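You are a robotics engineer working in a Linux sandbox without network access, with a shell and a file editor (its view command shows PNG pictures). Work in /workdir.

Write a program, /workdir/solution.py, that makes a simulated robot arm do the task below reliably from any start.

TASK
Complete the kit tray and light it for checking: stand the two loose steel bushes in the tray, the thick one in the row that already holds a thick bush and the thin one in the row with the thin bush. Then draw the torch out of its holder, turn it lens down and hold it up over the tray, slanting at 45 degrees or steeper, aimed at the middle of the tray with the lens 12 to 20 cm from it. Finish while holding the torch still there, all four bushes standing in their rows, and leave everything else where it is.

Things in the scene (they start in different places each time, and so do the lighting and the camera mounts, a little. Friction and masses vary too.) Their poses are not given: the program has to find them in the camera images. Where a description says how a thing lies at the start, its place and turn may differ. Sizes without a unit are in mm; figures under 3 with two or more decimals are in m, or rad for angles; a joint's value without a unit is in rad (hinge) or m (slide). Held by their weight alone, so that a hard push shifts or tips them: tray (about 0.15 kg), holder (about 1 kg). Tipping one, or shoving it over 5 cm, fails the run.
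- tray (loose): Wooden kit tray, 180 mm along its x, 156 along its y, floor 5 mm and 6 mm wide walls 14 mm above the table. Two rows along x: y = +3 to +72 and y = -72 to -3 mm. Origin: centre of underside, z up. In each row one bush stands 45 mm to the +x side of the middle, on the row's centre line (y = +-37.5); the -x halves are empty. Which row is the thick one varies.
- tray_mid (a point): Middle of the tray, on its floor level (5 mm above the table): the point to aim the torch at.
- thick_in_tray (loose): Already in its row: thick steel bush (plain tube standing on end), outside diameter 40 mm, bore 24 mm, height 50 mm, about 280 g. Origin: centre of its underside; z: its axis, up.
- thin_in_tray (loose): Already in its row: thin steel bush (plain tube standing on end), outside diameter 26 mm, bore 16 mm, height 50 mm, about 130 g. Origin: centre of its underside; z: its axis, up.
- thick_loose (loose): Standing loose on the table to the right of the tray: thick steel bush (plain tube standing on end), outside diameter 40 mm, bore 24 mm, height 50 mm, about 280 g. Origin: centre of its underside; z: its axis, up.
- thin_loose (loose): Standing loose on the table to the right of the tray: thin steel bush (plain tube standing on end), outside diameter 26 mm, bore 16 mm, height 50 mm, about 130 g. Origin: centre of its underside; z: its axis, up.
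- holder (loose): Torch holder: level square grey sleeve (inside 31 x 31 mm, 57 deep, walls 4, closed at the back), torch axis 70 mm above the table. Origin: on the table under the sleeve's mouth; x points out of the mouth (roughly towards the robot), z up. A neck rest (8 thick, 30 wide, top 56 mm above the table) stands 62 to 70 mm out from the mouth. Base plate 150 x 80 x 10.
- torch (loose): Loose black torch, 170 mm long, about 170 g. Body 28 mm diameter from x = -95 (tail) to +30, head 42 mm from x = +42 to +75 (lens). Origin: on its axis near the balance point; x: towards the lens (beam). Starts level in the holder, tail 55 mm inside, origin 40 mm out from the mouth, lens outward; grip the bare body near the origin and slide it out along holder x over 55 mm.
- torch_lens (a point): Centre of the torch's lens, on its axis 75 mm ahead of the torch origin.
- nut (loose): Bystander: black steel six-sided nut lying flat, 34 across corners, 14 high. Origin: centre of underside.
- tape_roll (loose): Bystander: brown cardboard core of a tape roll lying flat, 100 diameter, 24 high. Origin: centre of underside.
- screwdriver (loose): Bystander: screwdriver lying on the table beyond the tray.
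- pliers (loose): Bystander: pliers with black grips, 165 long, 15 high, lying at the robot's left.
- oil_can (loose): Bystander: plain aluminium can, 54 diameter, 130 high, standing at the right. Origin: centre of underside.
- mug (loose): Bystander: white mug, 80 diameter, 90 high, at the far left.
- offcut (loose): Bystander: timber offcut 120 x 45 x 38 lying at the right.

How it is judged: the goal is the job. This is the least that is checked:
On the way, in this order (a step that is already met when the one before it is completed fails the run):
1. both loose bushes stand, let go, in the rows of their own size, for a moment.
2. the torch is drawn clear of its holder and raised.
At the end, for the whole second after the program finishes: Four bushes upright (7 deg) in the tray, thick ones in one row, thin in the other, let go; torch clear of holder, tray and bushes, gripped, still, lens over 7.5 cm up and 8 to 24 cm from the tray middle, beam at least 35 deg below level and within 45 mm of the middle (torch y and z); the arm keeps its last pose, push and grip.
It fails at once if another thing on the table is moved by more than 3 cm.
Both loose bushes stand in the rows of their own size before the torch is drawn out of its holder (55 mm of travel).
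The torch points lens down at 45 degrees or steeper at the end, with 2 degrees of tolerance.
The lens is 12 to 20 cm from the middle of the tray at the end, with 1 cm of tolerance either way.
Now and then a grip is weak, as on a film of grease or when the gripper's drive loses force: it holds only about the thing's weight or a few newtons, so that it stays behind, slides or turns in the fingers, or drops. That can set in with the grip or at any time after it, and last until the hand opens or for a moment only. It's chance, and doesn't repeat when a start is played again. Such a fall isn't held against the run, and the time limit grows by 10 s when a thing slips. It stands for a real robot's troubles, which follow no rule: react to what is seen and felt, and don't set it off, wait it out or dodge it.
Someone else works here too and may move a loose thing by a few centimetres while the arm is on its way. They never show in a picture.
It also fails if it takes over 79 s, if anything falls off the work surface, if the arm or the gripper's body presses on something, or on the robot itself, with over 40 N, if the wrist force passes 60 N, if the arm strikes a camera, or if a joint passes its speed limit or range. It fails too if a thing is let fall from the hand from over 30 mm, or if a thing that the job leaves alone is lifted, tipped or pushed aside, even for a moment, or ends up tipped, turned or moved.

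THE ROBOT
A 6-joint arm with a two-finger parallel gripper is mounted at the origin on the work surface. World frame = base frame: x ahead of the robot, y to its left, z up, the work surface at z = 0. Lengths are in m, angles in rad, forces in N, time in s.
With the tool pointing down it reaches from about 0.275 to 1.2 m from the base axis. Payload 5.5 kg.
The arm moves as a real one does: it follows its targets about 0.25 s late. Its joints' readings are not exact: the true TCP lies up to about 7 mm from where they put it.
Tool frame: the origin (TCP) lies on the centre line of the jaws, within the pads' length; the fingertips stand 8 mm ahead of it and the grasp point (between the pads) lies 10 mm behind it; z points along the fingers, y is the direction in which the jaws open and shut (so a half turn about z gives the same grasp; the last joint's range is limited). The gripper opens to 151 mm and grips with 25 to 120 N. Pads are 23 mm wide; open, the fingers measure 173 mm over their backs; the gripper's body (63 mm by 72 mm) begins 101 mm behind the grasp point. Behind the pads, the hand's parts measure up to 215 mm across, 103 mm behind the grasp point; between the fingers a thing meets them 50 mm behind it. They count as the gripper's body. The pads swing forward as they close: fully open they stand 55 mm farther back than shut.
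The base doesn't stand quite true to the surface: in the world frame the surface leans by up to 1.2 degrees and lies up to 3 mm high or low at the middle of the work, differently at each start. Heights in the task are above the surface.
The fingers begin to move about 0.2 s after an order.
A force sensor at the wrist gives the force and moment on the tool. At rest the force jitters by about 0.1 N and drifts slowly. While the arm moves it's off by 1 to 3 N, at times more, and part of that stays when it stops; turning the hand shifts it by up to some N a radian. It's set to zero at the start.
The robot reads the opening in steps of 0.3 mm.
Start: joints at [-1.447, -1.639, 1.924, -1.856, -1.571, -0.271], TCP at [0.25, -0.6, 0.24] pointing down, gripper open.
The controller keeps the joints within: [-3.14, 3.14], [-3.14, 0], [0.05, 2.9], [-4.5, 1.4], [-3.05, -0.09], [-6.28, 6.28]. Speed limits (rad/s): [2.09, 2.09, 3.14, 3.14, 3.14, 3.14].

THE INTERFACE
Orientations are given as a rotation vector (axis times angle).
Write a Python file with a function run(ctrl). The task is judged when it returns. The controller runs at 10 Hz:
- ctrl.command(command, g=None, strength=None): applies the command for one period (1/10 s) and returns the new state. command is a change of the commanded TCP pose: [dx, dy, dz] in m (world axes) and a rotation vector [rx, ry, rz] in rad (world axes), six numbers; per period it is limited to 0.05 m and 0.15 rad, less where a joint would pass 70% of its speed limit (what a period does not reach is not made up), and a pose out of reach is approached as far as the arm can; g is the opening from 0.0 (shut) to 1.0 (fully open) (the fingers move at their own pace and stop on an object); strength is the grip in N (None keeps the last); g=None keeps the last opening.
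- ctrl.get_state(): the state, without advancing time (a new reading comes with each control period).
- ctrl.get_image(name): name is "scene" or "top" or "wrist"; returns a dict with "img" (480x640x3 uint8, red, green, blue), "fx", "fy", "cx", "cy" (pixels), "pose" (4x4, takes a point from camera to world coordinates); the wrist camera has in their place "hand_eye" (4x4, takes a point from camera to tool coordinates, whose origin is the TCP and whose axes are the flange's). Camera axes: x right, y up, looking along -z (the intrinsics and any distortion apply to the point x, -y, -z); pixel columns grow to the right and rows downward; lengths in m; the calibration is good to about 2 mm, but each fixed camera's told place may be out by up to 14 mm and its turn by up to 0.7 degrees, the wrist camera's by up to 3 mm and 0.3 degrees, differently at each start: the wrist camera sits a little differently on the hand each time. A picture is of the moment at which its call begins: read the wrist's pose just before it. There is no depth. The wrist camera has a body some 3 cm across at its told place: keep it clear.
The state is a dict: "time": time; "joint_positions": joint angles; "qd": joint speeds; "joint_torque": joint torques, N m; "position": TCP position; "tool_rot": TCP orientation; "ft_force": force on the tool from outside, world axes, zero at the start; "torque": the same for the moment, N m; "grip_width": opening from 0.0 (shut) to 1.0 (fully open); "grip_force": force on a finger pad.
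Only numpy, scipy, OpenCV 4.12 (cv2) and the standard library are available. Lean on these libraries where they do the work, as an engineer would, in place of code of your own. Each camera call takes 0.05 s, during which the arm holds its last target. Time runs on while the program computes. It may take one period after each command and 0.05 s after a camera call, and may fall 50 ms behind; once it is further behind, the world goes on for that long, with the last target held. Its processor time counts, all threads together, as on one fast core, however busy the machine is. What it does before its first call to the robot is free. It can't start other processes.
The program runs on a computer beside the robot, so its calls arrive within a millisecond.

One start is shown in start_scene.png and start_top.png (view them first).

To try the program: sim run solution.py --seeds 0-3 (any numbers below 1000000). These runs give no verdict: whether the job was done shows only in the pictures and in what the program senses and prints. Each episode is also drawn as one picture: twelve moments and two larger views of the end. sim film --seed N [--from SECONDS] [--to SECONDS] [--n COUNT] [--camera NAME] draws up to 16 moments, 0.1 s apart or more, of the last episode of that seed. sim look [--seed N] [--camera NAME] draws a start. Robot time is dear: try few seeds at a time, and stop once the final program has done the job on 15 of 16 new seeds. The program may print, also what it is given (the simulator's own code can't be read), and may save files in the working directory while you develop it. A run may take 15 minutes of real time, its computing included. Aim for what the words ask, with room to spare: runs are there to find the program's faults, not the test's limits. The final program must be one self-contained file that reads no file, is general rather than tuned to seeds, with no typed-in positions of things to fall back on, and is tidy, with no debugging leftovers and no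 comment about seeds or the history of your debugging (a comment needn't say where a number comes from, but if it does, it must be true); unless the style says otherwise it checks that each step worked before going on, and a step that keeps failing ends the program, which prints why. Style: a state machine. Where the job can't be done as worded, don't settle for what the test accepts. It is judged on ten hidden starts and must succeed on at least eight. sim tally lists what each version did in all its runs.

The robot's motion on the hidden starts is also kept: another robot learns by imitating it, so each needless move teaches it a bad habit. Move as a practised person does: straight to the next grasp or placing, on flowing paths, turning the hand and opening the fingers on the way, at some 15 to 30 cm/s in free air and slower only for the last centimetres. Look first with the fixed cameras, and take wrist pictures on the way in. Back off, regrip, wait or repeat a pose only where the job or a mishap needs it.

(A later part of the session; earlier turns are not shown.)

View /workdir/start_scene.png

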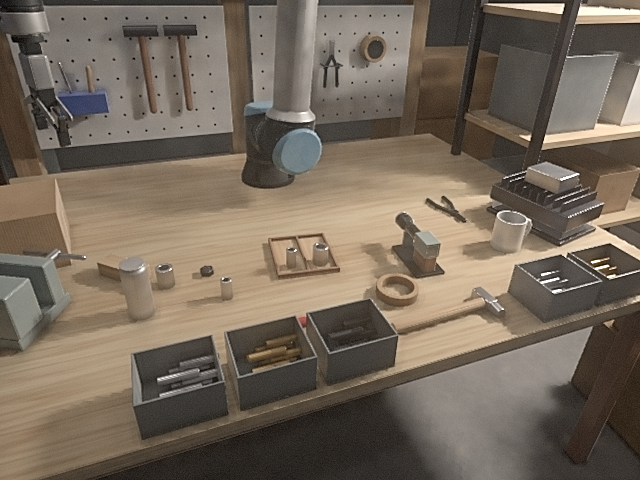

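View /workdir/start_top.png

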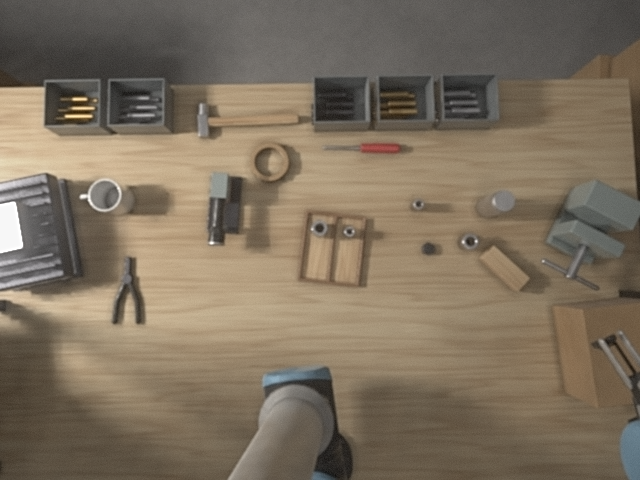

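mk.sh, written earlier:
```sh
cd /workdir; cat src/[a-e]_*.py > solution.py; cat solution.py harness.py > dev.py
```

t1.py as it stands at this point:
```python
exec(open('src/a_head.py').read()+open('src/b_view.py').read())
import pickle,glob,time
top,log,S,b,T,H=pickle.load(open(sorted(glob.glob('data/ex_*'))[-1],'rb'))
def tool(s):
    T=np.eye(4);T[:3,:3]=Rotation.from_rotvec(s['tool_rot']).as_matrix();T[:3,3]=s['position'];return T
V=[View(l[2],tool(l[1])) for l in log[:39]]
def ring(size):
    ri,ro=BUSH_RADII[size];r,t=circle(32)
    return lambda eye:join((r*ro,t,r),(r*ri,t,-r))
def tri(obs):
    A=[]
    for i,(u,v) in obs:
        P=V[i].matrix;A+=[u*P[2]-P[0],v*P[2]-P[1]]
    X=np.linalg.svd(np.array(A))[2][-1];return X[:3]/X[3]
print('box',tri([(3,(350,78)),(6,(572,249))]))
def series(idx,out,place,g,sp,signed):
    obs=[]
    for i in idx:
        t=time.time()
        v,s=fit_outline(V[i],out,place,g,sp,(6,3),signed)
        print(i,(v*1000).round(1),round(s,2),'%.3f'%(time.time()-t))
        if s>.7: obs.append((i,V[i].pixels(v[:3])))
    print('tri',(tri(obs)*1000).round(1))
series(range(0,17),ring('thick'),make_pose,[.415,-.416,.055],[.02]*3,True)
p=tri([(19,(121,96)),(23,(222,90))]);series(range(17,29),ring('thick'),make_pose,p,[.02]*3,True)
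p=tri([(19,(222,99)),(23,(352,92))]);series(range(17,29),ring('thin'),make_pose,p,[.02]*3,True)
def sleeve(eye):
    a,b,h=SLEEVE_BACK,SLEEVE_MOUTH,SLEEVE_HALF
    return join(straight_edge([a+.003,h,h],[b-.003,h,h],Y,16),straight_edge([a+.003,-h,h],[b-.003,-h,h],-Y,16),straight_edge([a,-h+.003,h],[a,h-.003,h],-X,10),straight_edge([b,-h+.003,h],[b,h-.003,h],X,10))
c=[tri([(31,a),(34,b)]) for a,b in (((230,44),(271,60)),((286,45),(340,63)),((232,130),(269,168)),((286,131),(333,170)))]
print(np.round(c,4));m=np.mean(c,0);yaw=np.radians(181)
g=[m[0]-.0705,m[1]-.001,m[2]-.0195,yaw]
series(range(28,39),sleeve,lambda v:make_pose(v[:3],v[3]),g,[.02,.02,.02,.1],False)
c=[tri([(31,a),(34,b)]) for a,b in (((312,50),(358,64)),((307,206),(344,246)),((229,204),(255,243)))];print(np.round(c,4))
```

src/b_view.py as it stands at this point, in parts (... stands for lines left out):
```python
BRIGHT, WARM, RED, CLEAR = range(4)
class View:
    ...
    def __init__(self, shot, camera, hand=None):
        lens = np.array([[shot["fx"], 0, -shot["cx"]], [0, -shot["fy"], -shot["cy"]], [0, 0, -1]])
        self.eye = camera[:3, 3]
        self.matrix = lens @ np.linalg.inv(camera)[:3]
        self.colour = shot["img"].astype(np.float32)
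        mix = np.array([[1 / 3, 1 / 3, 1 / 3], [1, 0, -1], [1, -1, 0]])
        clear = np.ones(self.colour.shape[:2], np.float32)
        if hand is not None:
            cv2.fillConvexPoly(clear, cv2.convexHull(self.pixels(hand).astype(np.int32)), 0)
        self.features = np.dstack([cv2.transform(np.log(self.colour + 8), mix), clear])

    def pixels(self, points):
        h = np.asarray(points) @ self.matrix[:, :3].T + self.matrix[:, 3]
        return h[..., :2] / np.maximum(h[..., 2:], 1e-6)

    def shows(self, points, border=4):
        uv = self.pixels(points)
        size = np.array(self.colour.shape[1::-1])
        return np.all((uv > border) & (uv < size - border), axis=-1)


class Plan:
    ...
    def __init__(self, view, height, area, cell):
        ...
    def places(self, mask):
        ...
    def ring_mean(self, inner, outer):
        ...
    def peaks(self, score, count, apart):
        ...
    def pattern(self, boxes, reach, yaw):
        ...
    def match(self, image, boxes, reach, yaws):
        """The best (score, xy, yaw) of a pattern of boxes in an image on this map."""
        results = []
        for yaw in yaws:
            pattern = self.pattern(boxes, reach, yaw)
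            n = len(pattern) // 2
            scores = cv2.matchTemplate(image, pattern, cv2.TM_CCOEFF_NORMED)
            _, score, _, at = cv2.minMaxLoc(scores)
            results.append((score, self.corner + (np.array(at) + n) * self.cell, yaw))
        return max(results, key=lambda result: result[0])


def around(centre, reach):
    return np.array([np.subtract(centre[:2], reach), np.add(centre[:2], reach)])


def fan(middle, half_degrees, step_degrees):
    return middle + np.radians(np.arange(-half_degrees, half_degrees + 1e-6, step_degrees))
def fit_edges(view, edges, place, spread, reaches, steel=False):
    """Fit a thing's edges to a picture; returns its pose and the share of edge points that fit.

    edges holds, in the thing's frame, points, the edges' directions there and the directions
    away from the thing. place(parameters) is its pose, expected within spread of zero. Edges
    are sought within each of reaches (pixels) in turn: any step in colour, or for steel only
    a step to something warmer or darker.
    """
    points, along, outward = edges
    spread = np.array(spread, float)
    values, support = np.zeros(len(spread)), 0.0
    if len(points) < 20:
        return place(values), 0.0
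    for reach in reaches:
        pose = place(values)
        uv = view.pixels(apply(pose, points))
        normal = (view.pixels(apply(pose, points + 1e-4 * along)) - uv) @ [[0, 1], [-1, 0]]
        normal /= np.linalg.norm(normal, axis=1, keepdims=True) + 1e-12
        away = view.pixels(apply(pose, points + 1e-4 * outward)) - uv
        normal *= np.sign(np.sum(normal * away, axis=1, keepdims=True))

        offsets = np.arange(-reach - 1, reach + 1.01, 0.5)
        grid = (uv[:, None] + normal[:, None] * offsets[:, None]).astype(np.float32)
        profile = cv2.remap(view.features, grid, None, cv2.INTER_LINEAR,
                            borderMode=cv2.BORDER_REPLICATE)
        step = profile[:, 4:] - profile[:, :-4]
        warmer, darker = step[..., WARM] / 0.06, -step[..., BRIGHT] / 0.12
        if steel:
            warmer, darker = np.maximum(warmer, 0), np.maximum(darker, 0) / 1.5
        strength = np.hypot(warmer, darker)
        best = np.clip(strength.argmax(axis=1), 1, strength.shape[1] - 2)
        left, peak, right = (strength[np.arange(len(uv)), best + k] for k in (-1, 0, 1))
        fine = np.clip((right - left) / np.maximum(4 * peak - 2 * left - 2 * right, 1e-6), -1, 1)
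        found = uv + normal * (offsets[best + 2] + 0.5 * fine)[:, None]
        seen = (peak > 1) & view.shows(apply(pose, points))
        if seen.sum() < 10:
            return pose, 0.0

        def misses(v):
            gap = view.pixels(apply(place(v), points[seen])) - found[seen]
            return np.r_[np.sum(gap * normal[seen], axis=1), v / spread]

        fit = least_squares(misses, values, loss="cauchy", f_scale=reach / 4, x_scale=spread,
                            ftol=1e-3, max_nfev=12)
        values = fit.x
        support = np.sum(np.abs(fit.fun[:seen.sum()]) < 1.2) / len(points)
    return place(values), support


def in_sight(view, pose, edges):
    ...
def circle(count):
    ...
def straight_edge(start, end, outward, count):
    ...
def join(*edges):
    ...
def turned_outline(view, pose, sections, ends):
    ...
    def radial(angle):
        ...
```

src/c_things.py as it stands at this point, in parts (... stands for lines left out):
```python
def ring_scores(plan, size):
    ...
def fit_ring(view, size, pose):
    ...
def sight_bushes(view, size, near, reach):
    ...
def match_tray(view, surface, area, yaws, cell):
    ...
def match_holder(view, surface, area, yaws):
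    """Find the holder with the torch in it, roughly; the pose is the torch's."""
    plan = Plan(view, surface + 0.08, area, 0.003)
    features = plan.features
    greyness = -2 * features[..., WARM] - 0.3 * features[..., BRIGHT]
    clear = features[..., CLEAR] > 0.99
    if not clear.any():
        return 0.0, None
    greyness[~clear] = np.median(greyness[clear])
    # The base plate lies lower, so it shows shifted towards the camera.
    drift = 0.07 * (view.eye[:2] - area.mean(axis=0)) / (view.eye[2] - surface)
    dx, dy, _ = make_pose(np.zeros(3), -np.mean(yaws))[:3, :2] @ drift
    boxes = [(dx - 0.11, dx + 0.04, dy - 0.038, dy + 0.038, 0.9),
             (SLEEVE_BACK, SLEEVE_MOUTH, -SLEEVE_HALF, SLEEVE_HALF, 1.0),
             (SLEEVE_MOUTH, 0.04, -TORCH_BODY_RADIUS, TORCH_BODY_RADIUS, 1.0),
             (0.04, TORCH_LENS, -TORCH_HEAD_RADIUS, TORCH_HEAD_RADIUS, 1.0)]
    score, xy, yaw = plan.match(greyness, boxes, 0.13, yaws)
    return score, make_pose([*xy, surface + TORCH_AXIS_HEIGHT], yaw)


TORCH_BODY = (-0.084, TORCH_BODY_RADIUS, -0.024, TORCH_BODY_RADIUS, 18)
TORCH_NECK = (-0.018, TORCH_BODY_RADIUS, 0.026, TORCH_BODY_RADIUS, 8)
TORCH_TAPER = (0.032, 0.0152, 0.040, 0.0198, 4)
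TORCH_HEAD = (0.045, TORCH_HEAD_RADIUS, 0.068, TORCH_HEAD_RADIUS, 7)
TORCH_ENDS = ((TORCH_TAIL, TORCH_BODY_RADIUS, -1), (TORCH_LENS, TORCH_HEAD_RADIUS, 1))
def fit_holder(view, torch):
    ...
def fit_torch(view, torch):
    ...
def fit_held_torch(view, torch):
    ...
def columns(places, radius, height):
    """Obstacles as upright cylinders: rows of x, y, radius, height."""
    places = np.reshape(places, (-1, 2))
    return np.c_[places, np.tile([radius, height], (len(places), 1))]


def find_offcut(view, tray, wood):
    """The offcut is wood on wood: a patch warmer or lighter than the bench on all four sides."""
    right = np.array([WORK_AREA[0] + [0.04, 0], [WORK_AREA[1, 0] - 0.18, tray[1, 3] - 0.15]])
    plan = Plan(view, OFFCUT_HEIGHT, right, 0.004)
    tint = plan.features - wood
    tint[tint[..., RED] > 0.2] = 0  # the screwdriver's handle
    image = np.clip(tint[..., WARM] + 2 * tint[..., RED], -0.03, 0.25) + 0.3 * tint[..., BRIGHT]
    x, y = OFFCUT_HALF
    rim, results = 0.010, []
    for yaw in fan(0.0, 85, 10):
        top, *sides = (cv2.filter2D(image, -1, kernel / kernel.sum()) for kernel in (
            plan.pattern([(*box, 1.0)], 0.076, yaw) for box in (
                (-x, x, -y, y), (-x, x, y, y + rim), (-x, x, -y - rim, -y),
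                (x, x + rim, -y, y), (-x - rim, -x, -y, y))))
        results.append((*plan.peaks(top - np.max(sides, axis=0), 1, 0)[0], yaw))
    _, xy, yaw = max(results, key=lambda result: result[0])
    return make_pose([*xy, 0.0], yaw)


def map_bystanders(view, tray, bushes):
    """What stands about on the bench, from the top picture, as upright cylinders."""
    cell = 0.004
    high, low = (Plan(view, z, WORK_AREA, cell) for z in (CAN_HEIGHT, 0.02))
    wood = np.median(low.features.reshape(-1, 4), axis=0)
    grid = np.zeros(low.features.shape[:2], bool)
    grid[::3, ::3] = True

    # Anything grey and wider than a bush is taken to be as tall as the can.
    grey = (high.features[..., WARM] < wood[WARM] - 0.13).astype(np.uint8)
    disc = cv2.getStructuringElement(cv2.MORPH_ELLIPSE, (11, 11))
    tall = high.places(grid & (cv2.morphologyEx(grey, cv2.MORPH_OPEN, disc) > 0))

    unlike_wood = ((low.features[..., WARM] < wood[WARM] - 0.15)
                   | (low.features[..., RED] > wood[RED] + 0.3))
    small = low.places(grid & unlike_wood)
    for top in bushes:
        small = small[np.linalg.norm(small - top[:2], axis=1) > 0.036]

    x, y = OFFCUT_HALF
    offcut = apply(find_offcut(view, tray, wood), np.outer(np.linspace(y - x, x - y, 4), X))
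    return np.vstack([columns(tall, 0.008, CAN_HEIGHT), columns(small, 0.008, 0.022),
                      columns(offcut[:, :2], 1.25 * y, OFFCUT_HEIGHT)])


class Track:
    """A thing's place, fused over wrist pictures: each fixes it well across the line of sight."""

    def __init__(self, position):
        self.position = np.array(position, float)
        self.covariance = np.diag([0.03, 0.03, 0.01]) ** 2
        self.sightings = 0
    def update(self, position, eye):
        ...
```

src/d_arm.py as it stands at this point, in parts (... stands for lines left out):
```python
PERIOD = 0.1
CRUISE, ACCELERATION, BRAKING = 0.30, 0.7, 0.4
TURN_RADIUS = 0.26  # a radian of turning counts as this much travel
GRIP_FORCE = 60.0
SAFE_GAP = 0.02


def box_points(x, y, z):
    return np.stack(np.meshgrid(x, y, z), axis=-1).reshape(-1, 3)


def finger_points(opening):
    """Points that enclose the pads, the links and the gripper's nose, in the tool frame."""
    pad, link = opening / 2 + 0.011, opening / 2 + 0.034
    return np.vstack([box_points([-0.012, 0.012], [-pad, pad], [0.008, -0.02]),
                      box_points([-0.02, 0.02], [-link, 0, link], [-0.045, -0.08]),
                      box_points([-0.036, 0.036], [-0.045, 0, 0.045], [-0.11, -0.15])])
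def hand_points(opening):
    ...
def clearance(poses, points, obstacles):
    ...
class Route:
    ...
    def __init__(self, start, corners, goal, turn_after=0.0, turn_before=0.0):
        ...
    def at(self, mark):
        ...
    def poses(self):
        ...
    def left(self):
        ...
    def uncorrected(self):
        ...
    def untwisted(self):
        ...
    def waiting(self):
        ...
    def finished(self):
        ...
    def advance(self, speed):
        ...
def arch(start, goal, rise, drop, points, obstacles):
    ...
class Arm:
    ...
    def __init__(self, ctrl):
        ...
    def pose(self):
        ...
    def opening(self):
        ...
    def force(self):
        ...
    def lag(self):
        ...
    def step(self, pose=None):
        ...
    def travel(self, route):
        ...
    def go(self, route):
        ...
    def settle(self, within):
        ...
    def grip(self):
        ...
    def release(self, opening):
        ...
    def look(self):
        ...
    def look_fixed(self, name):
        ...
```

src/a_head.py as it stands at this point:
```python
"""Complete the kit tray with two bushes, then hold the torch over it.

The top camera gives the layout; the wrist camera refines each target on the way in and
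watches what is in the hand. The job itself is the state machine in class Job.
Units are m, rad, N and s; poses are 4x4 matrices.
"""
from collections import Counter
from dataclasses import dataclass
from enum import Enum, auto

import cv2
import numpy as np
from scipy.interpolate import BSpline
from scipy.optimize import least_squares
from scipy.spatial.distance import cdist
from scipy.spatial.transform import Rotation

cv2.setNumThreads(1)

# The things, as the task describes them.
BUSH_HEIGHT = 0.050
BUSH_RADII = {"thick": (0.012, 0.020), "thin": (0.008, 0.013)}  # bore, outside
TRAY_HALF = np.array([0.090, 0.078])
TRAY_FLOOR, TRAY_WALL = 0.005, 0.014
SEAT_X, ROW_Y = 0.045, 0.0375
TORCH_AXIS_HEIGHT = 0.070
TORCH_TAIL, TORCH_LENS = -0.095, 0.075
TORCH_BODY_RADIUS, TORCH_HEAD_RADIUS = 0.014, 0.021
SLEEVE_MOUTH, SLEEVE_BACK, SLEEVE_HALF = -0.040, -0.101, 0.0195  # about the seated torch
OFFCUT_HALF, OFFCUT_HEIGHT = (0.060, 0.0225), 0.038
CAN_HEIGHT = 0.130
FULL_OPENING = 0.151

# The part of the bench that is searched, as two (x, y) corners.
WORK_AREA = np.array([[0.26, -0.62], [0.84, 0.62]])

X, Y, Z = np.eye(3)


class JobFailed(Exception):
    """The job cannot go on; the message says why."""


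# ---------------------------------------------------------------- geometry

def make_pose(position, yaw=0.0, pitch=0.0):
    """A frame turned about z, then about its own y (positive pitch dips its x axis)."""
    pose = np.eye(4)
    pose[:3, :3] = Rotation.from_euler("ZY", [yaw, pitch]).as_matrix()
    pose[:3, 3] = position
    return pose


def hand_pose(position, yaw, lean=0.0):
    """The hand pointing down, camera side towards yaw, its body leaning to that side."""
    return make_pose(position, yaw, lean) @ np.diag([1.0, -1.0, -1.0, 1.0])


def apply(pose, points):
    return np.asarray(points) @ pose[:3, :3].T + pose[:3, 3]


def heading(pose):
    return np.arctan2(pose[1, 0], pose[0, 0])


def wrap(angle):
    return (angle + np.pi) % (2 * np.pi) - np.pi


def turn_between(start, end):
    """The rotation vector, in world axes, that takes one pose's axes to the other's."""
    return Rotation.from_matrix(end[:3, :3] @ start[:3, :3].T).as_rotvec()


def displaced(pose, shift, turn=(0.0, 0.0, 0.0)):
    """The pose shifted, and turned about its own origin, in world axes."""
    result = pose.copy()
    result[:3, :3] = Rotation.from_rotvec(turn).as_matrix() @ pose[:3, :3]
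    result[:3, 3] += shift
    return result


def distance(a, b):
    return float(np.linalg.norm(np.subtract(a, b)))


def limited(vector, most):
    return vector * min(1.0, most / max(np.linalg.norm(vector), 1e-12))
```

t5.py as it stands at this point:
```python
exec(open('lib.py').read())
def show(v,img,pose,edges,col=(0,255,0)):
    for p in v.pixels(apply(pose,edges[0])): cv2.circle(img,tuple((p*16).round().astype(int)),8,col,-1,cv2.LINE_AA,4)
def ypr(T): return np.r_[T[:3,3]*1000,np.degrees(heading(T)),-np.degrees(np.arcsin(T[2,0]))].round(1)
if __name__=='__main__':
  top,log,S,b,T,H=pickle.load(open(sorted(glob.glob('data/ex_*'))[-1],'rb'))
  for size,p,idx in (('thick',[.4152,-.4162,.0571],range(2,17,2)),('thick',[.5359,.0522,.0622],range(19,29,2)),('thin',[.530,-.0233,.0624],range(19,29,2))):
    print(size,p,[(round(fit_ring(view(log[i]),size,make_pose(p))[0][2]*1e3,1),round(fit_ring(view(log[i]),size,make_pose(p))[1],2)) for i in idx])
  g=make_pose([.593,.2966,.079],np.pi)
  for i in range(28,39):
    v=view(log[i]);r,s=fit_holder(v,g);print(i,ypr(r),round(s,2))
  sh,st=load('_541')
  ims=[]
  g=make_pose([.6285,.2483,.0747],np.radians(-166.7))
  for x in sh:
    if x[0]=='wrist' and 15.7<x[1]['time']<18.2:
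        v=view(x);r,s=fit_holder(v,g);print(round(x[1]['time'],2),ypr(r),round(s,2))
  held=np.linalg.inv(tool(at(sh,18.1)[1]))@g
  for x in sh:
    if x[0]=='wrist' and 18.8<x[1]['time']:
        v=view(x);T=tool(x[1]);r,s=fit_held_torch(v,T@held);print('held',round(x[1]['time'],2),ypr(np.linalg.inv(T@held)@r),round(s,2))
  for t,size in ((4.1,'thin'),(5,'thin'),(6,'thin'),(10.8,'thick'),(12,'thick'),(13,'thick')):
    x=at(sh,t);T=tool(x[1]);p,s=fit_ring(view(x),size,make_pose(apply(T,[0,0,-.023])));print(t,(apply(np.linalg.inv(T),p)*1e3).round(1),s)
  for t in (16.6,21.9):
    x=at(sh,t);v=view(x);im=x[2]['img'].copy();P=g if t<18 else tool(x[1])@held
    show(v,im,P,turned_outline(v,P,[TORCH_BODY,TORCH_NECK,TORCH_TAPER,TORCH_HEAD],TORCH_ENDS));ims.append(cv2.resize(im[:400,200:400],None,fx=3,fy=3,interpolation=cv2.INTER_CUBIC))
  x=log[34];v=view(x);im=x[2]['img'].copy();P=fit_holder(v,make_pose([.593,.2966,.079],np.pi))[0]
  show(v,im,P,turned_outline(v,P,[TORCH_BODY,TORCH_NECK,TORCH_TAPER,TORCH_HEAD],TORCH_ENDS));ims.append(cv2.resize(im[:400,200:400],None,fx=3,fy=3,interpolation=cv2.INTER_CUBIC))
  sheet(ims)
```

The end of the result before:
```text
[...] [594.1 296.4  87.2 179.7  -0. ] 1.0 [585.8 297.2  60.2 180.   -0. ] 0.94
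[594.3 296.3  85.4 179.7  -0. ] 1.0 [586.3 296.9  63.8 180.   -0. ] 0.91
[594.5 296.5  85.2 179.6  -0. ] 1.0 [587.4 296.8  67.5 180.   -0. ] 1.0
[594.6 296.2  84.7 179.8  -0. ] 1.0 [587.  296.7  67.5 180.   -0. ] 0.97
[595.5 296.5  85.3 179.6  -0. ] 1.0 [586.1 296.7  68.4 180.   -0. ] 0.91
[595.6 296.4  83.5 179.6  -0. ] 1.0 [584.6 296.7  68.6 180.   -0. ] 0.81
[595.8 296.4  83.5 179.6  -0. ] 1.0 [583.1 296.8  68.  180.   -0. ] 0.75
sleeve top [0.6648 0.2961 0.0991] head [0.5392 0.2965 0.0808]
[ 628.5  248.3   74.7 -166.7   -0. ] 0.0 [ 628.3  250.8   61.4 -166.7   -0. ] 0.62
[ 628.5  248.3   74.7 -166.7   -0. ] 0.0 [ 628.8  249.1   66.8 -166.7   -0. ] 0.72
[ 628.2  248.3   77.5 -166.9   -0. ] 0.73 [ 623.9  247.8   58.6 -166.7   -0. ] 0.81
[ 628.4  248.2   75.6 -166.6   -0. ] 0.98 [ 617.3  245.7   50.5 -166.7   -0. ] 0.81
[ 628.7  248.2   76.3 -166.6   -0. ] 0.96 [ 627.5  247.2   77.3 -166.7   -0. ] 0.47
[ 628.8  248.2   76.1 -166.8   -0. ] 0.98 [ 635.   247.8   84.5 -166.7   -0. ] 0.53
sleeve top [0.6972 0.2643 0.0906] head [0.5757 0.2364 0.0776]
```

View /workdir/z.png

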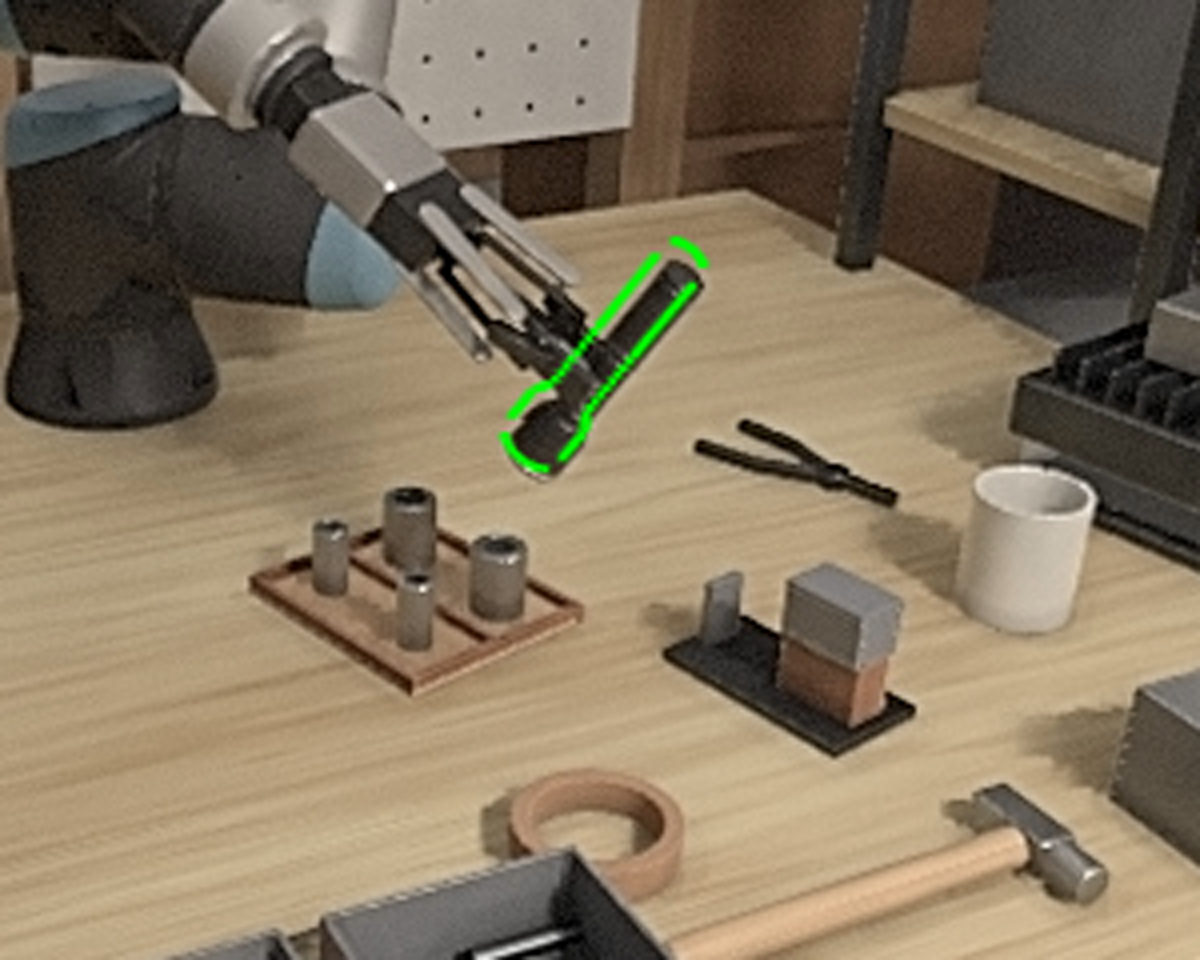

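```bash
cd /workdir; python3 - <<'E'
s=open('src/b_view.py').read()
s=s.replace('''        warmer, darker = step[..., WARM] / 0.06, -step[..., BRIGHT] / 0.12
        if steel:
            warmer, darker = np.maximum(warmer, 0), np.maximum(darker, 0) / 1.5
        strength = np.hypot(warmer, darker)
''','''        strength = step[..., WARM] / 0.05
        if not steel:
            strength = np.hypot(strength, step[..., BRIGHT] / 0.1)
''').replace("a step to something warmer or darker.","a step from grey to the colour of wood.")
s=s.replace('''    def shows(self, points, border=4):''','''    def sample(self, points):
        """The features at a two-dimensional array of world points."""
        return cv2.remap(self.features, self.pixels(points).astype(np.float32), None,
                         cv2.INTER_LINEAR, borderMode=cv2.BORDER_REPLICATE)

    def shows(self, points, border=4):''')
s=s.replace('''def around(centre''','''    def patches(self, image, half, rim, yaws):
        """For each yaw, the best (contrast, xy, yaw) of a rectangle against all four sides."""
        x, y = half
        results = []
        for yaw in yaws:
            kernels = [self.pattern([(*box, 1.0)], np.hypot(x, y) + rim, yaw) for box in (
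                (-x, x, -y, y), (-x, x, y, y + rim), (-x, x, -y - rim, -y),
                (x, x + rim, -y, y), (-x - rim, -x, -y, y))]
            inside, *sides = (cv2.filter2D(image, -1, k / k.sum()) for k in kernels)
            results.append((*self.peaks(inside - np.max(sides, axis=0), 1, 0)[0], yaw))
        return sorted(results, key=lambda result: -result[0])


def around(centre''').replace('''result[0])


    def patches''','''result[0])

    def patches''')
s=s.replace('''        self.colour = shot["img"].astype(np.float32)
''','''        colour = np.log(shot["img"].astype(np.float32) + 8)
''').replace("np.ones(self.colour.shape[:2]","np.ones(colour.shape[:2]").replace("cv2.transform(np.log(self.colour + 8), mix)","cv2.transform(colour, mix)").replace("self.colour.shape[1::-1]","self.features.shape[1::-1]")
open('src/b_view.py','w').write(s)
E
cat > src/c_things.py <<'E'

# ---------------------------------------------------------------- bushes

def ring_scores(plan, size):
    """How much each cell of the top picture's map looks like a grey ring round a dark bore."""
    bore, outside = BUSH_RADII[size]
    hole, whole = plan.ring_mean(0, 0.8 * bore), plan.ring_mean(0, outside)
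    ring = plan.ring_mean(1.1 * bore, 0.95 * outside)
    table = plan.ring_mean(outside + 0.004, outside + 0.010)
    dark = np.clip(ring[..., BRIGHT] - hole[..., BRIGHT], 0, None)
    grey = np.clip(table[..., WARM] - ring[..., WARM], 0, None)
    black = np.clip(table[..., BRIGHT] - whole[..., BRIGHT] - 0.5, 0, None)  # as the nut is
    return np.sqrt(dark * grey) - 2 * cv2.dilate(black, np.ones((11, 11)))


def ring_edges(size):
    """The edges of a bush's top face. They are faceted and show a little inside their radii."""
    bore, outside = BUSH_RADII[size]
    radial, tangent = circle(32)
    return join((radial * (outside - 0.00065), tangent, radial),
                (radial * (bore - 0.00045), tangent, -radial))


def sight_standing(view, size, near, reach):
    """The tops of the standing bushes of one size near a point, the nearest first."""
    bore, outside = BUSH_RADII[size]
    plan = Plan(view, near[2], around(near, reach + outside), 0.0015 if reach < 0.1 else 0.002)
    ring = plan.ring_mean(bore, outside - 0.001)[..., WARM]
    score = np.minimum(plan.ring_mean(0, bore - 0.002)[..., WARM] - ring,
                       plan.ring_mean(outside + 0.001, outside + 0.005)[..., WARM] - ring)
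    tops = []
    for value, xy in plan.peaks(score, 4 if reach < 0.1 else 8, outside):
        if value > 0.04 and distance(xy, near[:2]) < reach:
            top, support = fit_edges(view, ring_edges(size),
                                     lambda v: make_pose(v + [*xy, near[2]]),
                                     [0.02] * 3, (5, 3), steel=True)
            if support > 0.62 and abs(top[2, 3] - near[2]) < 0.035:
                tops.append(top[:3, 3])
    return sorted(tops, key=lambda top: distance(top, near))


def sight_held_bush(view, size, top):
    """Where the top of the bush in the hand is now; it can only slide down from the pose top."""
    best, best_support = None, 0.4
    for slide in (0.0, 0.008, 0.016, 0.024):
        pose, support = fit_edges(
            view, ring_edges(size), lambda v: top @ make_pose([0.0, v[0], v[1] - slide]),
            [0.003, 0.01], (5, 3), steel=True)
        if support > best_support:
            best, best_support = pose, support
            if not slide:
                break
    return best


def sight_lying(view, size, near, reach, yaws):
    """A bush on its side near a point, as a pose at its middle with x along it, or None."""
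    radius, half = BUSH_RADII[size][1], BUSH_HEIGHT / 2
    plan = Plan(view, near[2], around(near, reach + 0.04), 0.003)
    clear = plan.features[..., CLEAR] > 0.99
    if not clear.any():
        return None
    wood = np.median(plan.features[clear], axis=0)
    greyness = np.clip(wood[WARM] - plan.features[..., WARM], 0, 0.3)
    black = cv2.blur(plan.features[..., BRIGHT], (7, 7)) < wood[BRIGHT] - 0.85
    greyness[black | ~clear] = 0
    best, best_support = None, 0.55
    for contrast, xy, yaw in plan.patches(greyness, (half, 0.85 * radius), 0.007, yaws)[:4]:
        if contrast > 0.08:
            start = make_pose([*xy, near[2]], yaw)
            edges = turned_outline(view, start, [(0.003 - half, radius - 0.001) + (
                half - 0.003, radius - 0.001, 12)], [(-half, radius, -1), (half, radius, 1)])
            pose, support = fit_edges(view, edges, lambda v: displaced(start, v[:3], v[3] * Z),
                                      [0.01, 0.01, 0.002, 0.2], (7, 4), steel=True)
            if support > best_support:
                best, best_support = pose, support
    return best


# ---------------------------------------------------------------- tray, holder and torch

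def match_tray(view, surface, area, yaws, cell, shade=1.0):
    """Find the tray by its walls, which are redder and darker than what lies beside them.

    shade is the weight of darkness, which helps from afar but is misled by shadows close up.
    """
    plan = Plan(view, surface + 0.012, area, cell)
    clear = (plan.features[..., CLEAR] > 0.99).astype(np.float32)
    walls = (4 * plan.features[..., RED] - shade * plan.features[..., BRIGHT]) * clear
    local = [cv2.GaussianBlur(image, (0, 0), 0.015 / cell) for image in (walls, clear)]
    walls = np.clip(walls - local[0] / (local[1] + 1e-3), -0.3, 0.6) * clear
    x, y = TRAY_HALF
    boxes = [(-x, x, -y, y, 1.0), (0.006 - x, x - 0.006, 0.003, y - 0.006, 0.0),
             (0.006 - x, x - 0.006, 0.006 - y, -0.003, 0.0)]
    score, xy, yaw = plan.match(walls, boxes, 0.122, yaws)[0]
    return score, make_pose([*xy, surface], yaw)


def blackness(plan):
    """A map on which black and grey things stand out from the bench."""
    image = -2 * plan.features[..., WARM] - 0.3 * plan.features[..., BRIGHT]
    clear = plan.features[..., CLEAR] > 0.99
    image[~clear] = np.median(image[clear]) if clear.any() else 0.0
    return image


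def torch_boxes(start):
    return [(start, 0.04, -TORCH_BODY_RADIUS, TORCH_BODY_RADIUS, 1.0),
            (0.04, TORCH_LENS, -TORCH_HEAD_RADIUS, TORCH_HEAD_RADIUS, 1.0)]


def match_holder(view, surface, area, yaws):
    """Find the holder with the torch in it, roughly; the pose is the torch's."""
    plan = Plan(view, surface + 0.08, area, 0.003)
    # The base plate lies lower, so it shows shifted towards the camera.
    drift = 0.07 * (view.eye[:2] - area.mean(axis=0)) / (view.eye[2] - surface)
    dx, dy, _ = make_pose(np.zeros(3), -np.mean(yaws))[:3, :2] @ drift
    boxes = [(dx - 0.11, dx + 0.04, dy - 0.038, dy + 0.038, 0.9),
             (SLEEVE_BACK, SLEEVE_MOUTH, -SLEEVE_HALF, SLEEVE_HALF, 1.0),
             *torch_boxes(SLEEVE_MOUTH)]
    score, xy, yaw = plan.match(blackness(plan), boxes, 0.13, yaws)[0]
    return score, make_pose([*xy, surface + TORCH_AXIS_HEIGHT], yaw)


def torch_outline(view, torch, head_only=False):
    """The torch's silhouette. Its glossy flanks mirror the bench, so it shows a little slim."""
    body, head = TORCH_BODY_RADIUS - 0.0008, TORCH_HEAD_RADIUS - 0.001
    sections = [(0.032, body + 0.0012, 0.040, head - 0.0012, 4), (0.045, head, 0.068, head, 7)]
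    ends = [(TORCH_LENS - 0.001, head, 1)]
    if not head_only:
        sections.append((-0.085, body, 0.026, body, 24))
        ends.append((TORCH_TAIL, body, -1))
    return turned_outline(view, torch, sections, ends)


def fit_holder(view, seated, with_torch=True):
    """Fit the sleeve's top face and the torch's head; the pose is the seated torch's."""
    glow, trim = 0.00035, 0.003  # the bright face shows a little large
    a, b, w, h = SLEEVE_BACK - glow, SLEEVE_MOUTH + glow, SLEEVE_HALF + glow, SLEEVE_HALF
    edges = [straight_edge([a + trim, w, h], [b - trim, w, h], Y, 16),
             straight_edge([a + trim, -w, h], [b - trim, -w, h], -Y, 16),
             straight_edge([a, trim - w, h], [a, w - trim, h], -X, 10),
             straight_edge([b, trim - w, h], [b, w - trim, h], X, 14)]
    if with_torch:
        edges.append(torch_outline(view, seated, head_only=True))
    return fit_edges(view, in_sight(view, seated, join(*edges)),
                     lambda v: displaced(seated, v[:3], v[3] * Z),
                     [0.02, 0.02, 0.01, 0.1], (8, 4, 3))


def sight_holder(view, seated):
    """The holder's pose near the one given, or None."""
    _, rough = match_holder(view, seated[2, 3] - TORCH_AXIS_HEIGHT, around(seated[:3, 3], 0.195),
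                            fan(heading(seated), 18, 3))
    fits = [fit_holder(view, start) for start in (
        seated, rough, rough @ make_pose(0.009 * X), rough @ make_pose(-0.009 * X))]
    pose, support = max(fits, key=lambda fit: fit[1])
    return pose if support > 0.75 else None


def torch_contrast(view, poses):
    """For each pose, how much blacker the picture is inside the torch than just outside it."""
    x = np.r_[np.linspace(-0.088, -0.02, 7), 0.048, 0.058, 0.067]
    radius = np.where(x > 0.04, TORCH_HEAD_RADIUS, TORCH_BODY_RADIUS)
    poses = np.array(poses)
    origin, axis = poses[:, None, :3, 3], poses[:, None, :3, 0]
    across = np.cross(axis, view.eye - origin)
    across /= np.linalg.norm(across, axis=2, keepdims=True)

    def black(along, aside):
        features = view.sample(origin + along[:, None] * axis + aside[:, None] * across)
        return -features[..., WARM] - 0.5 * features[..., BRIGHT]

    ends, middle = np.array([TORCH_TAIL, TORCH_LENS]), np.zeros(2)
    steps = [black(x, side * (radius - 0.006)) - black(x, side * (radius + 0.005))
             for side in (-1, 1)]
    steps += [black(ends * 0.9, middle) - black(ends * 1.15, middle)] * 2
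    return np.clip(np.hstack(steps), -0.2, 0.5).mean(axis=1)


def fit_torch(view, torch):
    """Fit a torch that lies about, at any slant; returns its pose and the support."""
    return fit_edges(
        view, in_sight(view, torch, torch_outline(view, torch)),
        lambda v: displaced(torch @ make_pose(np.zeros(3), 0.0, v[4]), v[:3], v[3] * Z),
        [0.02, 0.02, 0.004, 0.1, 0.08], (9, 5, 3))


def resting_height(pitch):
    """The height of the torch's origin when it slants so and its lower end is on the bench."""
    return max(TORCH_HEAD_RADIUS * np.cos(pitch) + np.sin(pitch) * (0.075 if pitch > 0 else 0.042),
               TORCH_BODY_RADIUS * np.cos(pitch) + np.sin(pitch) * TORCH_TAIL)


def sight_fallen_torch(view, surface, near, reach):
    """The pose of a torch that lies on the bench or leans on something, or None."""
    plan = Plan(view, surface + 0.03, around(near, reach + 0.1), 0.004)
    matches = plan.match(blackness(plan), torch_boxes(TORCH_TAIL), 0.1, fan(0.0, 177, 6))
    starts = []
    for _, xy, yaw in matches[:8]:
        ray = np.r_[xy, surface + 0.03] - view.eye
        for pitch in np.radians([-24, -12, -3, 6, 14, 22, 30]):
            origin = view.eye + ray * (surface + resting_height(pitch) - view.eye[2]) / ray[2]
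            base = make_pose(origin, yaw, pitch)
            starts += [displaced(base, base[:3, 0] * along + base[:3, 1] * aside)
                       for along in np.linspace(-0.03, 0.03, 9) for aside in (-0.004, 0, 0.004)]
    ranking = np.argsort(-torch_contrast(view, starts))
    pose, support = max((fit_torch(view, starts[i]) for i in ranking[:6]), key=lambda fit: fit[1])
    return pose if support > 0.6 else None


def sight_held_torch(view, torch):
    """The held torch's pose in a picture from the side, or None; it can slide and tilt."""
    def place(start, v):
        return start @ make_pose([v[0], 0.0, v[1]], 0.0, v[2])

    starts = [place(torch, (0.0, 0.0, tilt)) @ make_pose([slide, 0.0, lift])
              for tilt in fan(0.0, 48, 6) for slide in np.arange(-0.04, 0.095, 0.008)
              for lift in np.linspace(-0.018, 0.018, 7)]
    start = starts[np.argmax(torch_contrast(view, starts))]
    pose, support = fit_edges(view, torch_outline(view, start), lambda v: place(start, v),
                              [0.01, 0.01, 0.1], (4, 2))
    return pose if support > 0.5 else None


def torch_stripe(view, torch):
    """The brightness along the top of the torch, every half millimetre from 50 mm behind it."""
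    points = box_points(np.arange(-0.05, 0.062, 0.0005), np.linspace(-0.008, 0.008, 9), [0.015])
    stripe = view.sample(apply(torch, points).reshape(9, -1, 3))[..., BRIGHT]
    return stripe.mean(axis=0, keepdims=True)


def stripe_slide(before, now):
    """How far the torch has slid tail first between two stripes."""
    before, now = (s - cv2.GaussianBlur(s, (0, 0), 12) for s in (before, now))
    scores = cv2.matchTemplate(now, before[:, 110:], cv2.TM_CCOEFF_NORMED)[0, ::-1]
    best = int(np.argmax(scores))
    return 0.0005 * best if scores[best] > max(0.5, scores[:6].max() + 0.2) else 0.0


# ---------------------------------------------------------------- bystanders

def columns(places, radius, height):
    """Obstacles as upright cylinders: rows of x, y, radius, height."""
    places = np.reshape(places, (-1, 2))
    return np.c_[places, np.tile([radius, height], (len(places), 1))]


def find_offcut(view, tray, wood):
    """The offcut is wood on wood: a patch to the right, warmer or lighter than the bench."""
    right = np.array([WORK_AREA[0] + [0.04, 0], [WORK_AREA[1, 0] - 0.18, tray[1, 3] - 0.15]])
    plan = Plan(view, OFFCUT_HEIGHT, right, 0.004)
    tint = plan.features - wood
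    tint[tint[..., RED] > 0.2] = 0  # the screwdriver's handle
    image = np.clip(tint[..., WARM] + 2 * tint[..., RED], -0.03, 0.25) + 0.3 * tint[..., BRIGHT]
    _, xy, yaw = plan.patches(image, OFFCUT_HALF, 0.010, fan(0.0, 85, 10))[0]
    return make_pose([*xy, 0.0], yaw)


def map_bystanders(view, tray, holder, bushes):
    """What stands about on the bench, from the top picture, as upright cylinders."""
    high, low = (Plan(view, z, WORK_AREA, 0.004) for z in (CAN_HEIGHT, 0.02))
    wood = np.median(low.features.reshape(-1, 4), axis=0)
    grid = np.zeros(low.features.shape[:2], bool)
    grid[::3, ::3] = True

    def away_from(places, centres, gap):
        return places[cdist(places, np.array(centres)[:, :2]).min(axis=1) > gap]

    # Anything grey and wider than a bush is taken to be as tall as the can.
    grey = (high.features[..., WARM] < wood[WARM] - 0.13).astype(np.uint8)
    disc = cv2.getStructuringElement(cv2.MORPH_ELLIPSE, (11, 11))
    tall = high.places(grid & (cv2.morphologyEx(grey, cv2.MORPH_OPEN, disc) > 0))
    small = low.places(grid & ((low.features[..., WARM] < wood[WARM] - 0.15)
                               | (low.features[..., RED] > wood[RED] + 0.3)))
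    x, y = OFFCUT_HALF
    offcut = apply(find_offcut(view, tray, wood), np.outer(np.linspace(y - x, x - y, 4), X))
    torch = apply(holder, np.outer(np.linspace(-0.1, 0.06, 9), X))
    return np.vstack([columns(away_from(tall, torch, 0.075), 0.008, CAN_HEIGHT),
                      columns(away_from(away_from(small, bushes, 0.036), torch, 0.06), 0.008, 0.022),
                      columns(away_from(offcut[:, :2], bushes, 0.036), 1.25 * y, OFFCUT_HEIGHT)])


class Track:
    """A thing's place, fused over wrist pictures: each fixes it well across the line of sight."""

    def __init__(self, position, height_doubt=0.01):
        self.position = np.array(position, float)
        self.covariance = np.diag([0.03, 0.03, height_doubt]) ** 2

    def update(self, position, eye):
        ray, miss = position - eye, position - self.position
        moved = np.linalg.norm(np.cross(miss, ray)) > 0.007 * np.linalg.norm(ray)
        self.covariance += np.diag([1.0, 1.0, 0.0]) * (0.03 if moved else 0.0004) ** 2
        noise = 0.002 ** 2 * (ray @ ray) * np.eye(3) + 0.025 ** 2 * np.outer(ray, ray)
        gain = self.covariance @ np.linalg.inv(self.covariance + noise)
        self.position = self.position + gain @ miss
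        self.covariance -= gain @ self.covariance

E
python3 - <<'E'
s=open('/workdir/src/b_view.py').read()
s=s.replace('''"""The best (score, xy, yaw) of a pattern of boxes in an image on this map."""''','''"""For each yaw, the best (score, xy, yaw) of a pattern of boxes; the best first."""''').replace("        return max(results, key=lambda result: result[0])\n","        return sorted(results, key=lambda result: -result[0])\n")
open('/workdir/src/b_view.py','w').write(s)
s=open('/workdir/src/d_arm.py').read()
bp='''def box_points(x, y, z):
    return np.stack(np.meshgrid(x, y, z), axis=-1).reshape(-1, 3)


'''
open('/workdir/src/d_arm.py','w').write(s.replace(bp,''))
s=open('/workdir/src/a_head.py').read()
open('/workdir/src/a_head.py','w').write(s.replace("def limited(",bp+"def limited("))
E
sh mk.sh; cat > t7.py <<'E'
exec(open('t5.py').read().split("if __name__")[0])
_fe=fit_edges;LAST=[]
def fit_edges(*a,**k):
    r=_fe(*a,**k);LAST.append(round(float(r[1]),2));return r
def L():
    o=LAST[:];LAST.clear();return o
def tm(f,*a):
    t=time.time();r=f(*a);return r,'%.0fms'%(1000*(time.time()-t))
if __name__=='__main__':
  sh,st=load('_541')
  for t,size in ((4.1,'thin'),(5,'thin'),(5.5,'thin'),(6,'thin'),(10.8,'thick'),(12,'thick'),(12.5,'thick'),(13,'thick')):
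    x=at(sh,t);T=tool(x[1])
    for up in (0,.018):
        p=sight_held_bush(view(x),size,make_pose(apply(T,[0,0,-.023-up])));print(t,up,p is not None and (apply(np.linalg.inv(T),p[:3,3])*1e3).round(1),L())
  g=make_pose([.6285,.2483,.0747],np.radians(-166.7))
  for x in sh:
    if x[0]=='wrist' and 15.7<x[1]['time']<17.5:
        r,t=tm(sight_holder,view(x),displaced(g,[.02,-.02,0]));print(round(x[1]['time'],2),r is not None and ypr(r),t,L())
  held=np.linalg.inv(tool(at(sh,18.1)[1]))@g
  s0=torch_stripe(view(at(sh,18.1)),g)
  for x in sh:
    if x[0]=='wrist' and 18.2<x[1]['time']<20.2:
        print('stripe',[stripe_slide(s0,torch_stripe(view(x),tool(x[1])@held@make_pose(d*X))) for d in (0,.005,.01,.025)], round(fit_holder(view(x),g,False)[1],2),ypr(fit_holder(view(x),g,False)[0]))
  x=at(sh,22,'scene');P=tool(x[1])@held;L()
  for Q in (P,P@make_pose(-.04*X,0,.4)):
    r,t=tm(sight_held_torch,view(x),Q);print('scene',ypr(np.linalg.inv(P)@r),t,L())
  for x in sh:
    if x[0]=='wrist' and 13<x[1]['time']<14.2:
      for shade in (1,.3,0):
        s,T=match_tray(view(x),.003,around([.465,.077],.175),fan(.26,8,2),.0025,shade);print('tray',shade,round(s,2),ypr(T),end=' | ')
      print()
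  ims=[]
  for n,ts in (('_866',(15.75,16.8,25.5,26.6)),('_924',(15.65,16.7,25.0,26.07))):
    sh,st=load(n)
    for t in ts:
        x=at(sh,t);v=view(x);im=lab(x);c=tool(x[1])[:3,3]*[1,1,0]+[.08,0,0]
        if t<20:
            r,tt=tm(sight_lying,v,'thin',c+.016*Z,.2,fan(0,84,12))
            if r is not None: show(v,im,r,turned_outline(v,r,[(-.025,.013,.025,.013,9)],[(-.025,.013,-1),(.025,.013,1)]))
            print('thick lying?',sight_lying(v,'thick',c+.02*Z,.2,fan(0,84,12)) is not None,[len(sight_standing(v,s,c+.05*Z,.25)) for s in BUSH_RADII])
        else:
            r,tt=tm(sight_fallen_torch,v,0.0,c,.22)
            if r is not None: show(v,im,r,torch_outline(v,r))
        print(n,t,r is not None and ypr(r),tt,L());ims.append(im[:300])
  sheet(ims,2)
E
python3 t7.py
```

View /workdir/z.png

```text
4.1 0 [  0.5  -1.6 -24.3] [0.73]
4.1 0.018 [  0.4  -1.6 -24.2] [0.09, 0.69, 0.75, 0.77]
5 0 [  0.5  -1.6 -23.6] [0.72]
5 0.018 [  0.5  -1.6 -23.4] [0.08, 0.67, 0.67, 0.7]
5.5 0 [  0.5  -1.6 -23. ] [0.7]
5.5 0.018 [  0.5  -1.6 -22.9] [0.09, 0.55, 0.7, 0.72]
6 0 [  0.5  -1.6 -23.4] [0.77]
6 0.018 [  0.5  -1.6 -23.7] [0.09, 0.77, 0.75, 0.75]
10.8 0 [  0.4  -1.5 -22.9] [0.7]
10.8 0.018 [  0.4  -1.5 -23. ] [0.14, 0.36, 0.73, 0.7]
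12 0 [  0.4  -1.5 -21.4] [0.53]
12 0.018 [  0.5  -1.9 -24.4] [0.14, 0.58, 0.55, 0.55]
12.5 0 [  0.5  -1.9 -21.8] [0.55]
12.5 0.018 [  0.4  -1.5 -21.4] [0.16, 0.52, 0.53, 0.59]
13 0 [  0.4  -1.7 -21.7] [0.56]
13 0.018 [  0.4  -1.8 -21.6] [0.09, 0.59, 0.66, 0.59]
15.85 False 36ms [0.0, 0.21, 0.19, 0.0]
16.1 False 43ms [0.5, 0.62, 0.44, 0.66]
16.35 False 53ms [0.34, 0.52, 0.57, 0.21]
16.6 False 39ms [0.15, 0.44, 0.42, 0.28]
16.85 False 40ms [0.13, 0.27, 0.64, 0.16]
17.1 False 40ms [0.0, 0.64, 0.64, 0.48]
17.35 False 37ms [0.23, 0.64, 0.39, 0.25]
stripe [0.0, 0.005, 0.01, 0.025] 0.98 [ 628.9  248.3   74.3 -166.8   -0. ]
stripe [0.0, 0.005, 0.01, 0.025] 1.0 [ 628.5  248.4   72.8 -166.9   -0. ]
stripe [0.0, 0.005, 0.01, 0.025] 0.98 [ 628.8  248.3   73.2 -166.8   -0. ]
stripe [0.0, 0.005, 0.01, 0.025] 1.0 [ 628.9  248.3   72.9 -166.9   -0. ]
stripe [0.0, 0.005, 0.01, 0.025] 0.91 [ 629.4  248.5   74.  -167.1   -0. ]
stripe [0.0, 0.005, 0.01, 0.025] 0.0 [ 628.5  248.3   74.7 -166.7   -0. ]
stripe [0.0, 0.0055, 0.0105, 0.025500000000000002] 1.0 [ 629.5  248.5   71.8 -166.9   -0. ]
stripe [0.0, 0.0055, 0.0105, 0.025500000000000002] 0.82 [ 630.9  249.8   68.8 -167.5   -0. ]
scene [ 7.8 -0.  -6.8  0.  -0.3] 56ms [0.81]
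scene [ 7.7 -0.  -6.8 -0.  -0.3] 53ms [0.81]
tray 1 0.5 [462.5  77.    3.   14.9  -0. ] | tray 0.3 0.54 [462.5  77.    3.   14.9  -0. ] | tray 0 0.56 [465.   79.5   3.   14.9  -0. ] | 
tray 1 0.52 [462.5  77.    3.   14.9  -0. ] | tray 0.3 0.57 [465.   79.5   3.   14.9  -0. ] | tray 0 0.6 [465.   79.5   3.   14.9  -0. ] | 
tray 1 0.52 [462.5  77.    3.   14.9  -0. ] | tray 0.3 0.59 [465.   79.5   3.   14.9  -0. ] | tray 0 0.62 [465.   79.5   3.   14.9  -0. ] | 
tray 1 0.51 [462.5  79.5   3.   14.9  -0. ] | tray 0.3 0.59 [465.   79.5   3.   14.9  -0. ] | tray 0 0.62 [465.   79.5   3.   14.9  -0. ] | 
tray 1 0.51 [462.5  77.    3.   16.9  -0. ] | tray 0.3 0.58 [465.   79.5   3.   14.9  -0. ] | tray 0 0.61 [465.   79.5   3.   14.9  -0. ] | 
thick lying? True [2, 0]
_866 15.75 [ 482.6 -160.9   18.5  -81.4   -0. ] 111ms [0.82, 0.73, 0.75, 0.52, 0.57, 0.57, 0.32, 0.41, 0.84, 0.91, 0.27, 0.22, 0.19, 0.3, 0.17, 0.59, 0.34, 0.23, 0.22, 0.23, 0.22, 0.28]
thick lying? True [2, 1]
_866 16.8 [ 483.  -160.    20.4  -80.1   -0. ] 111ms [0.77, 0.75, 0.77, 0.73, 0.57, 0.48, 0.32, 0.36, 0.83, 0.86, 0.2, 0.17, 0.19, 0.23, 0.2, 0.75, 0.27, 0.25, 0.39, 0.2, 0.19, 0.27, 0.27]
_866 25.5 [421.6 385.4  45.  -15.8  30.2] 124ms [0.59, 0.52, 0.5, 0.61, 0.54, 0.52]
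_866 26.6 [446.9 378.   65.9 -14.8 -21.2] 107ms [0.44, 0.48, 0.55, 0.67, 0.6, 0.46]
thick lying? False [2, 1]
_924 15.65 [ 550.5 -114.3   14.8   70.6   -0. ] 112ms [0.68, 0.7, 0.7, 0.59, 0.48, 0.18, 0.34, 0.36, 0.94, 0.7, 0.19, 0.16, 0.92, 0.3, 0.23, 0.2, 0.28, 0.3]
thick lying? False [1, 1]
_924 16.7 [ 551.  -115.4   10.    67.4   -0. ] 122ms [0.68, 0.73, 0.73, 0.7, 0.18, 0.3, 0.3, 0.41, 0.86, 0.31, 0.11, 0.25, 0.28, 0.17, 0.62, 0.39, 0.22, 0.3, 0.2, 0.36, 0.33]
_924 25.0 [ 485.4  236.8    6.2 -156.3   -3. ] 126ms [0.87, 0.89, 0.95, 0.92, 0.9, 0.93]
_924 26.07 [ 485.8  240.7   15.6 -155.8   -2. ] 114ms [0.78, 0.82, 0.82, 0.91, 0.85, 0.81]
```

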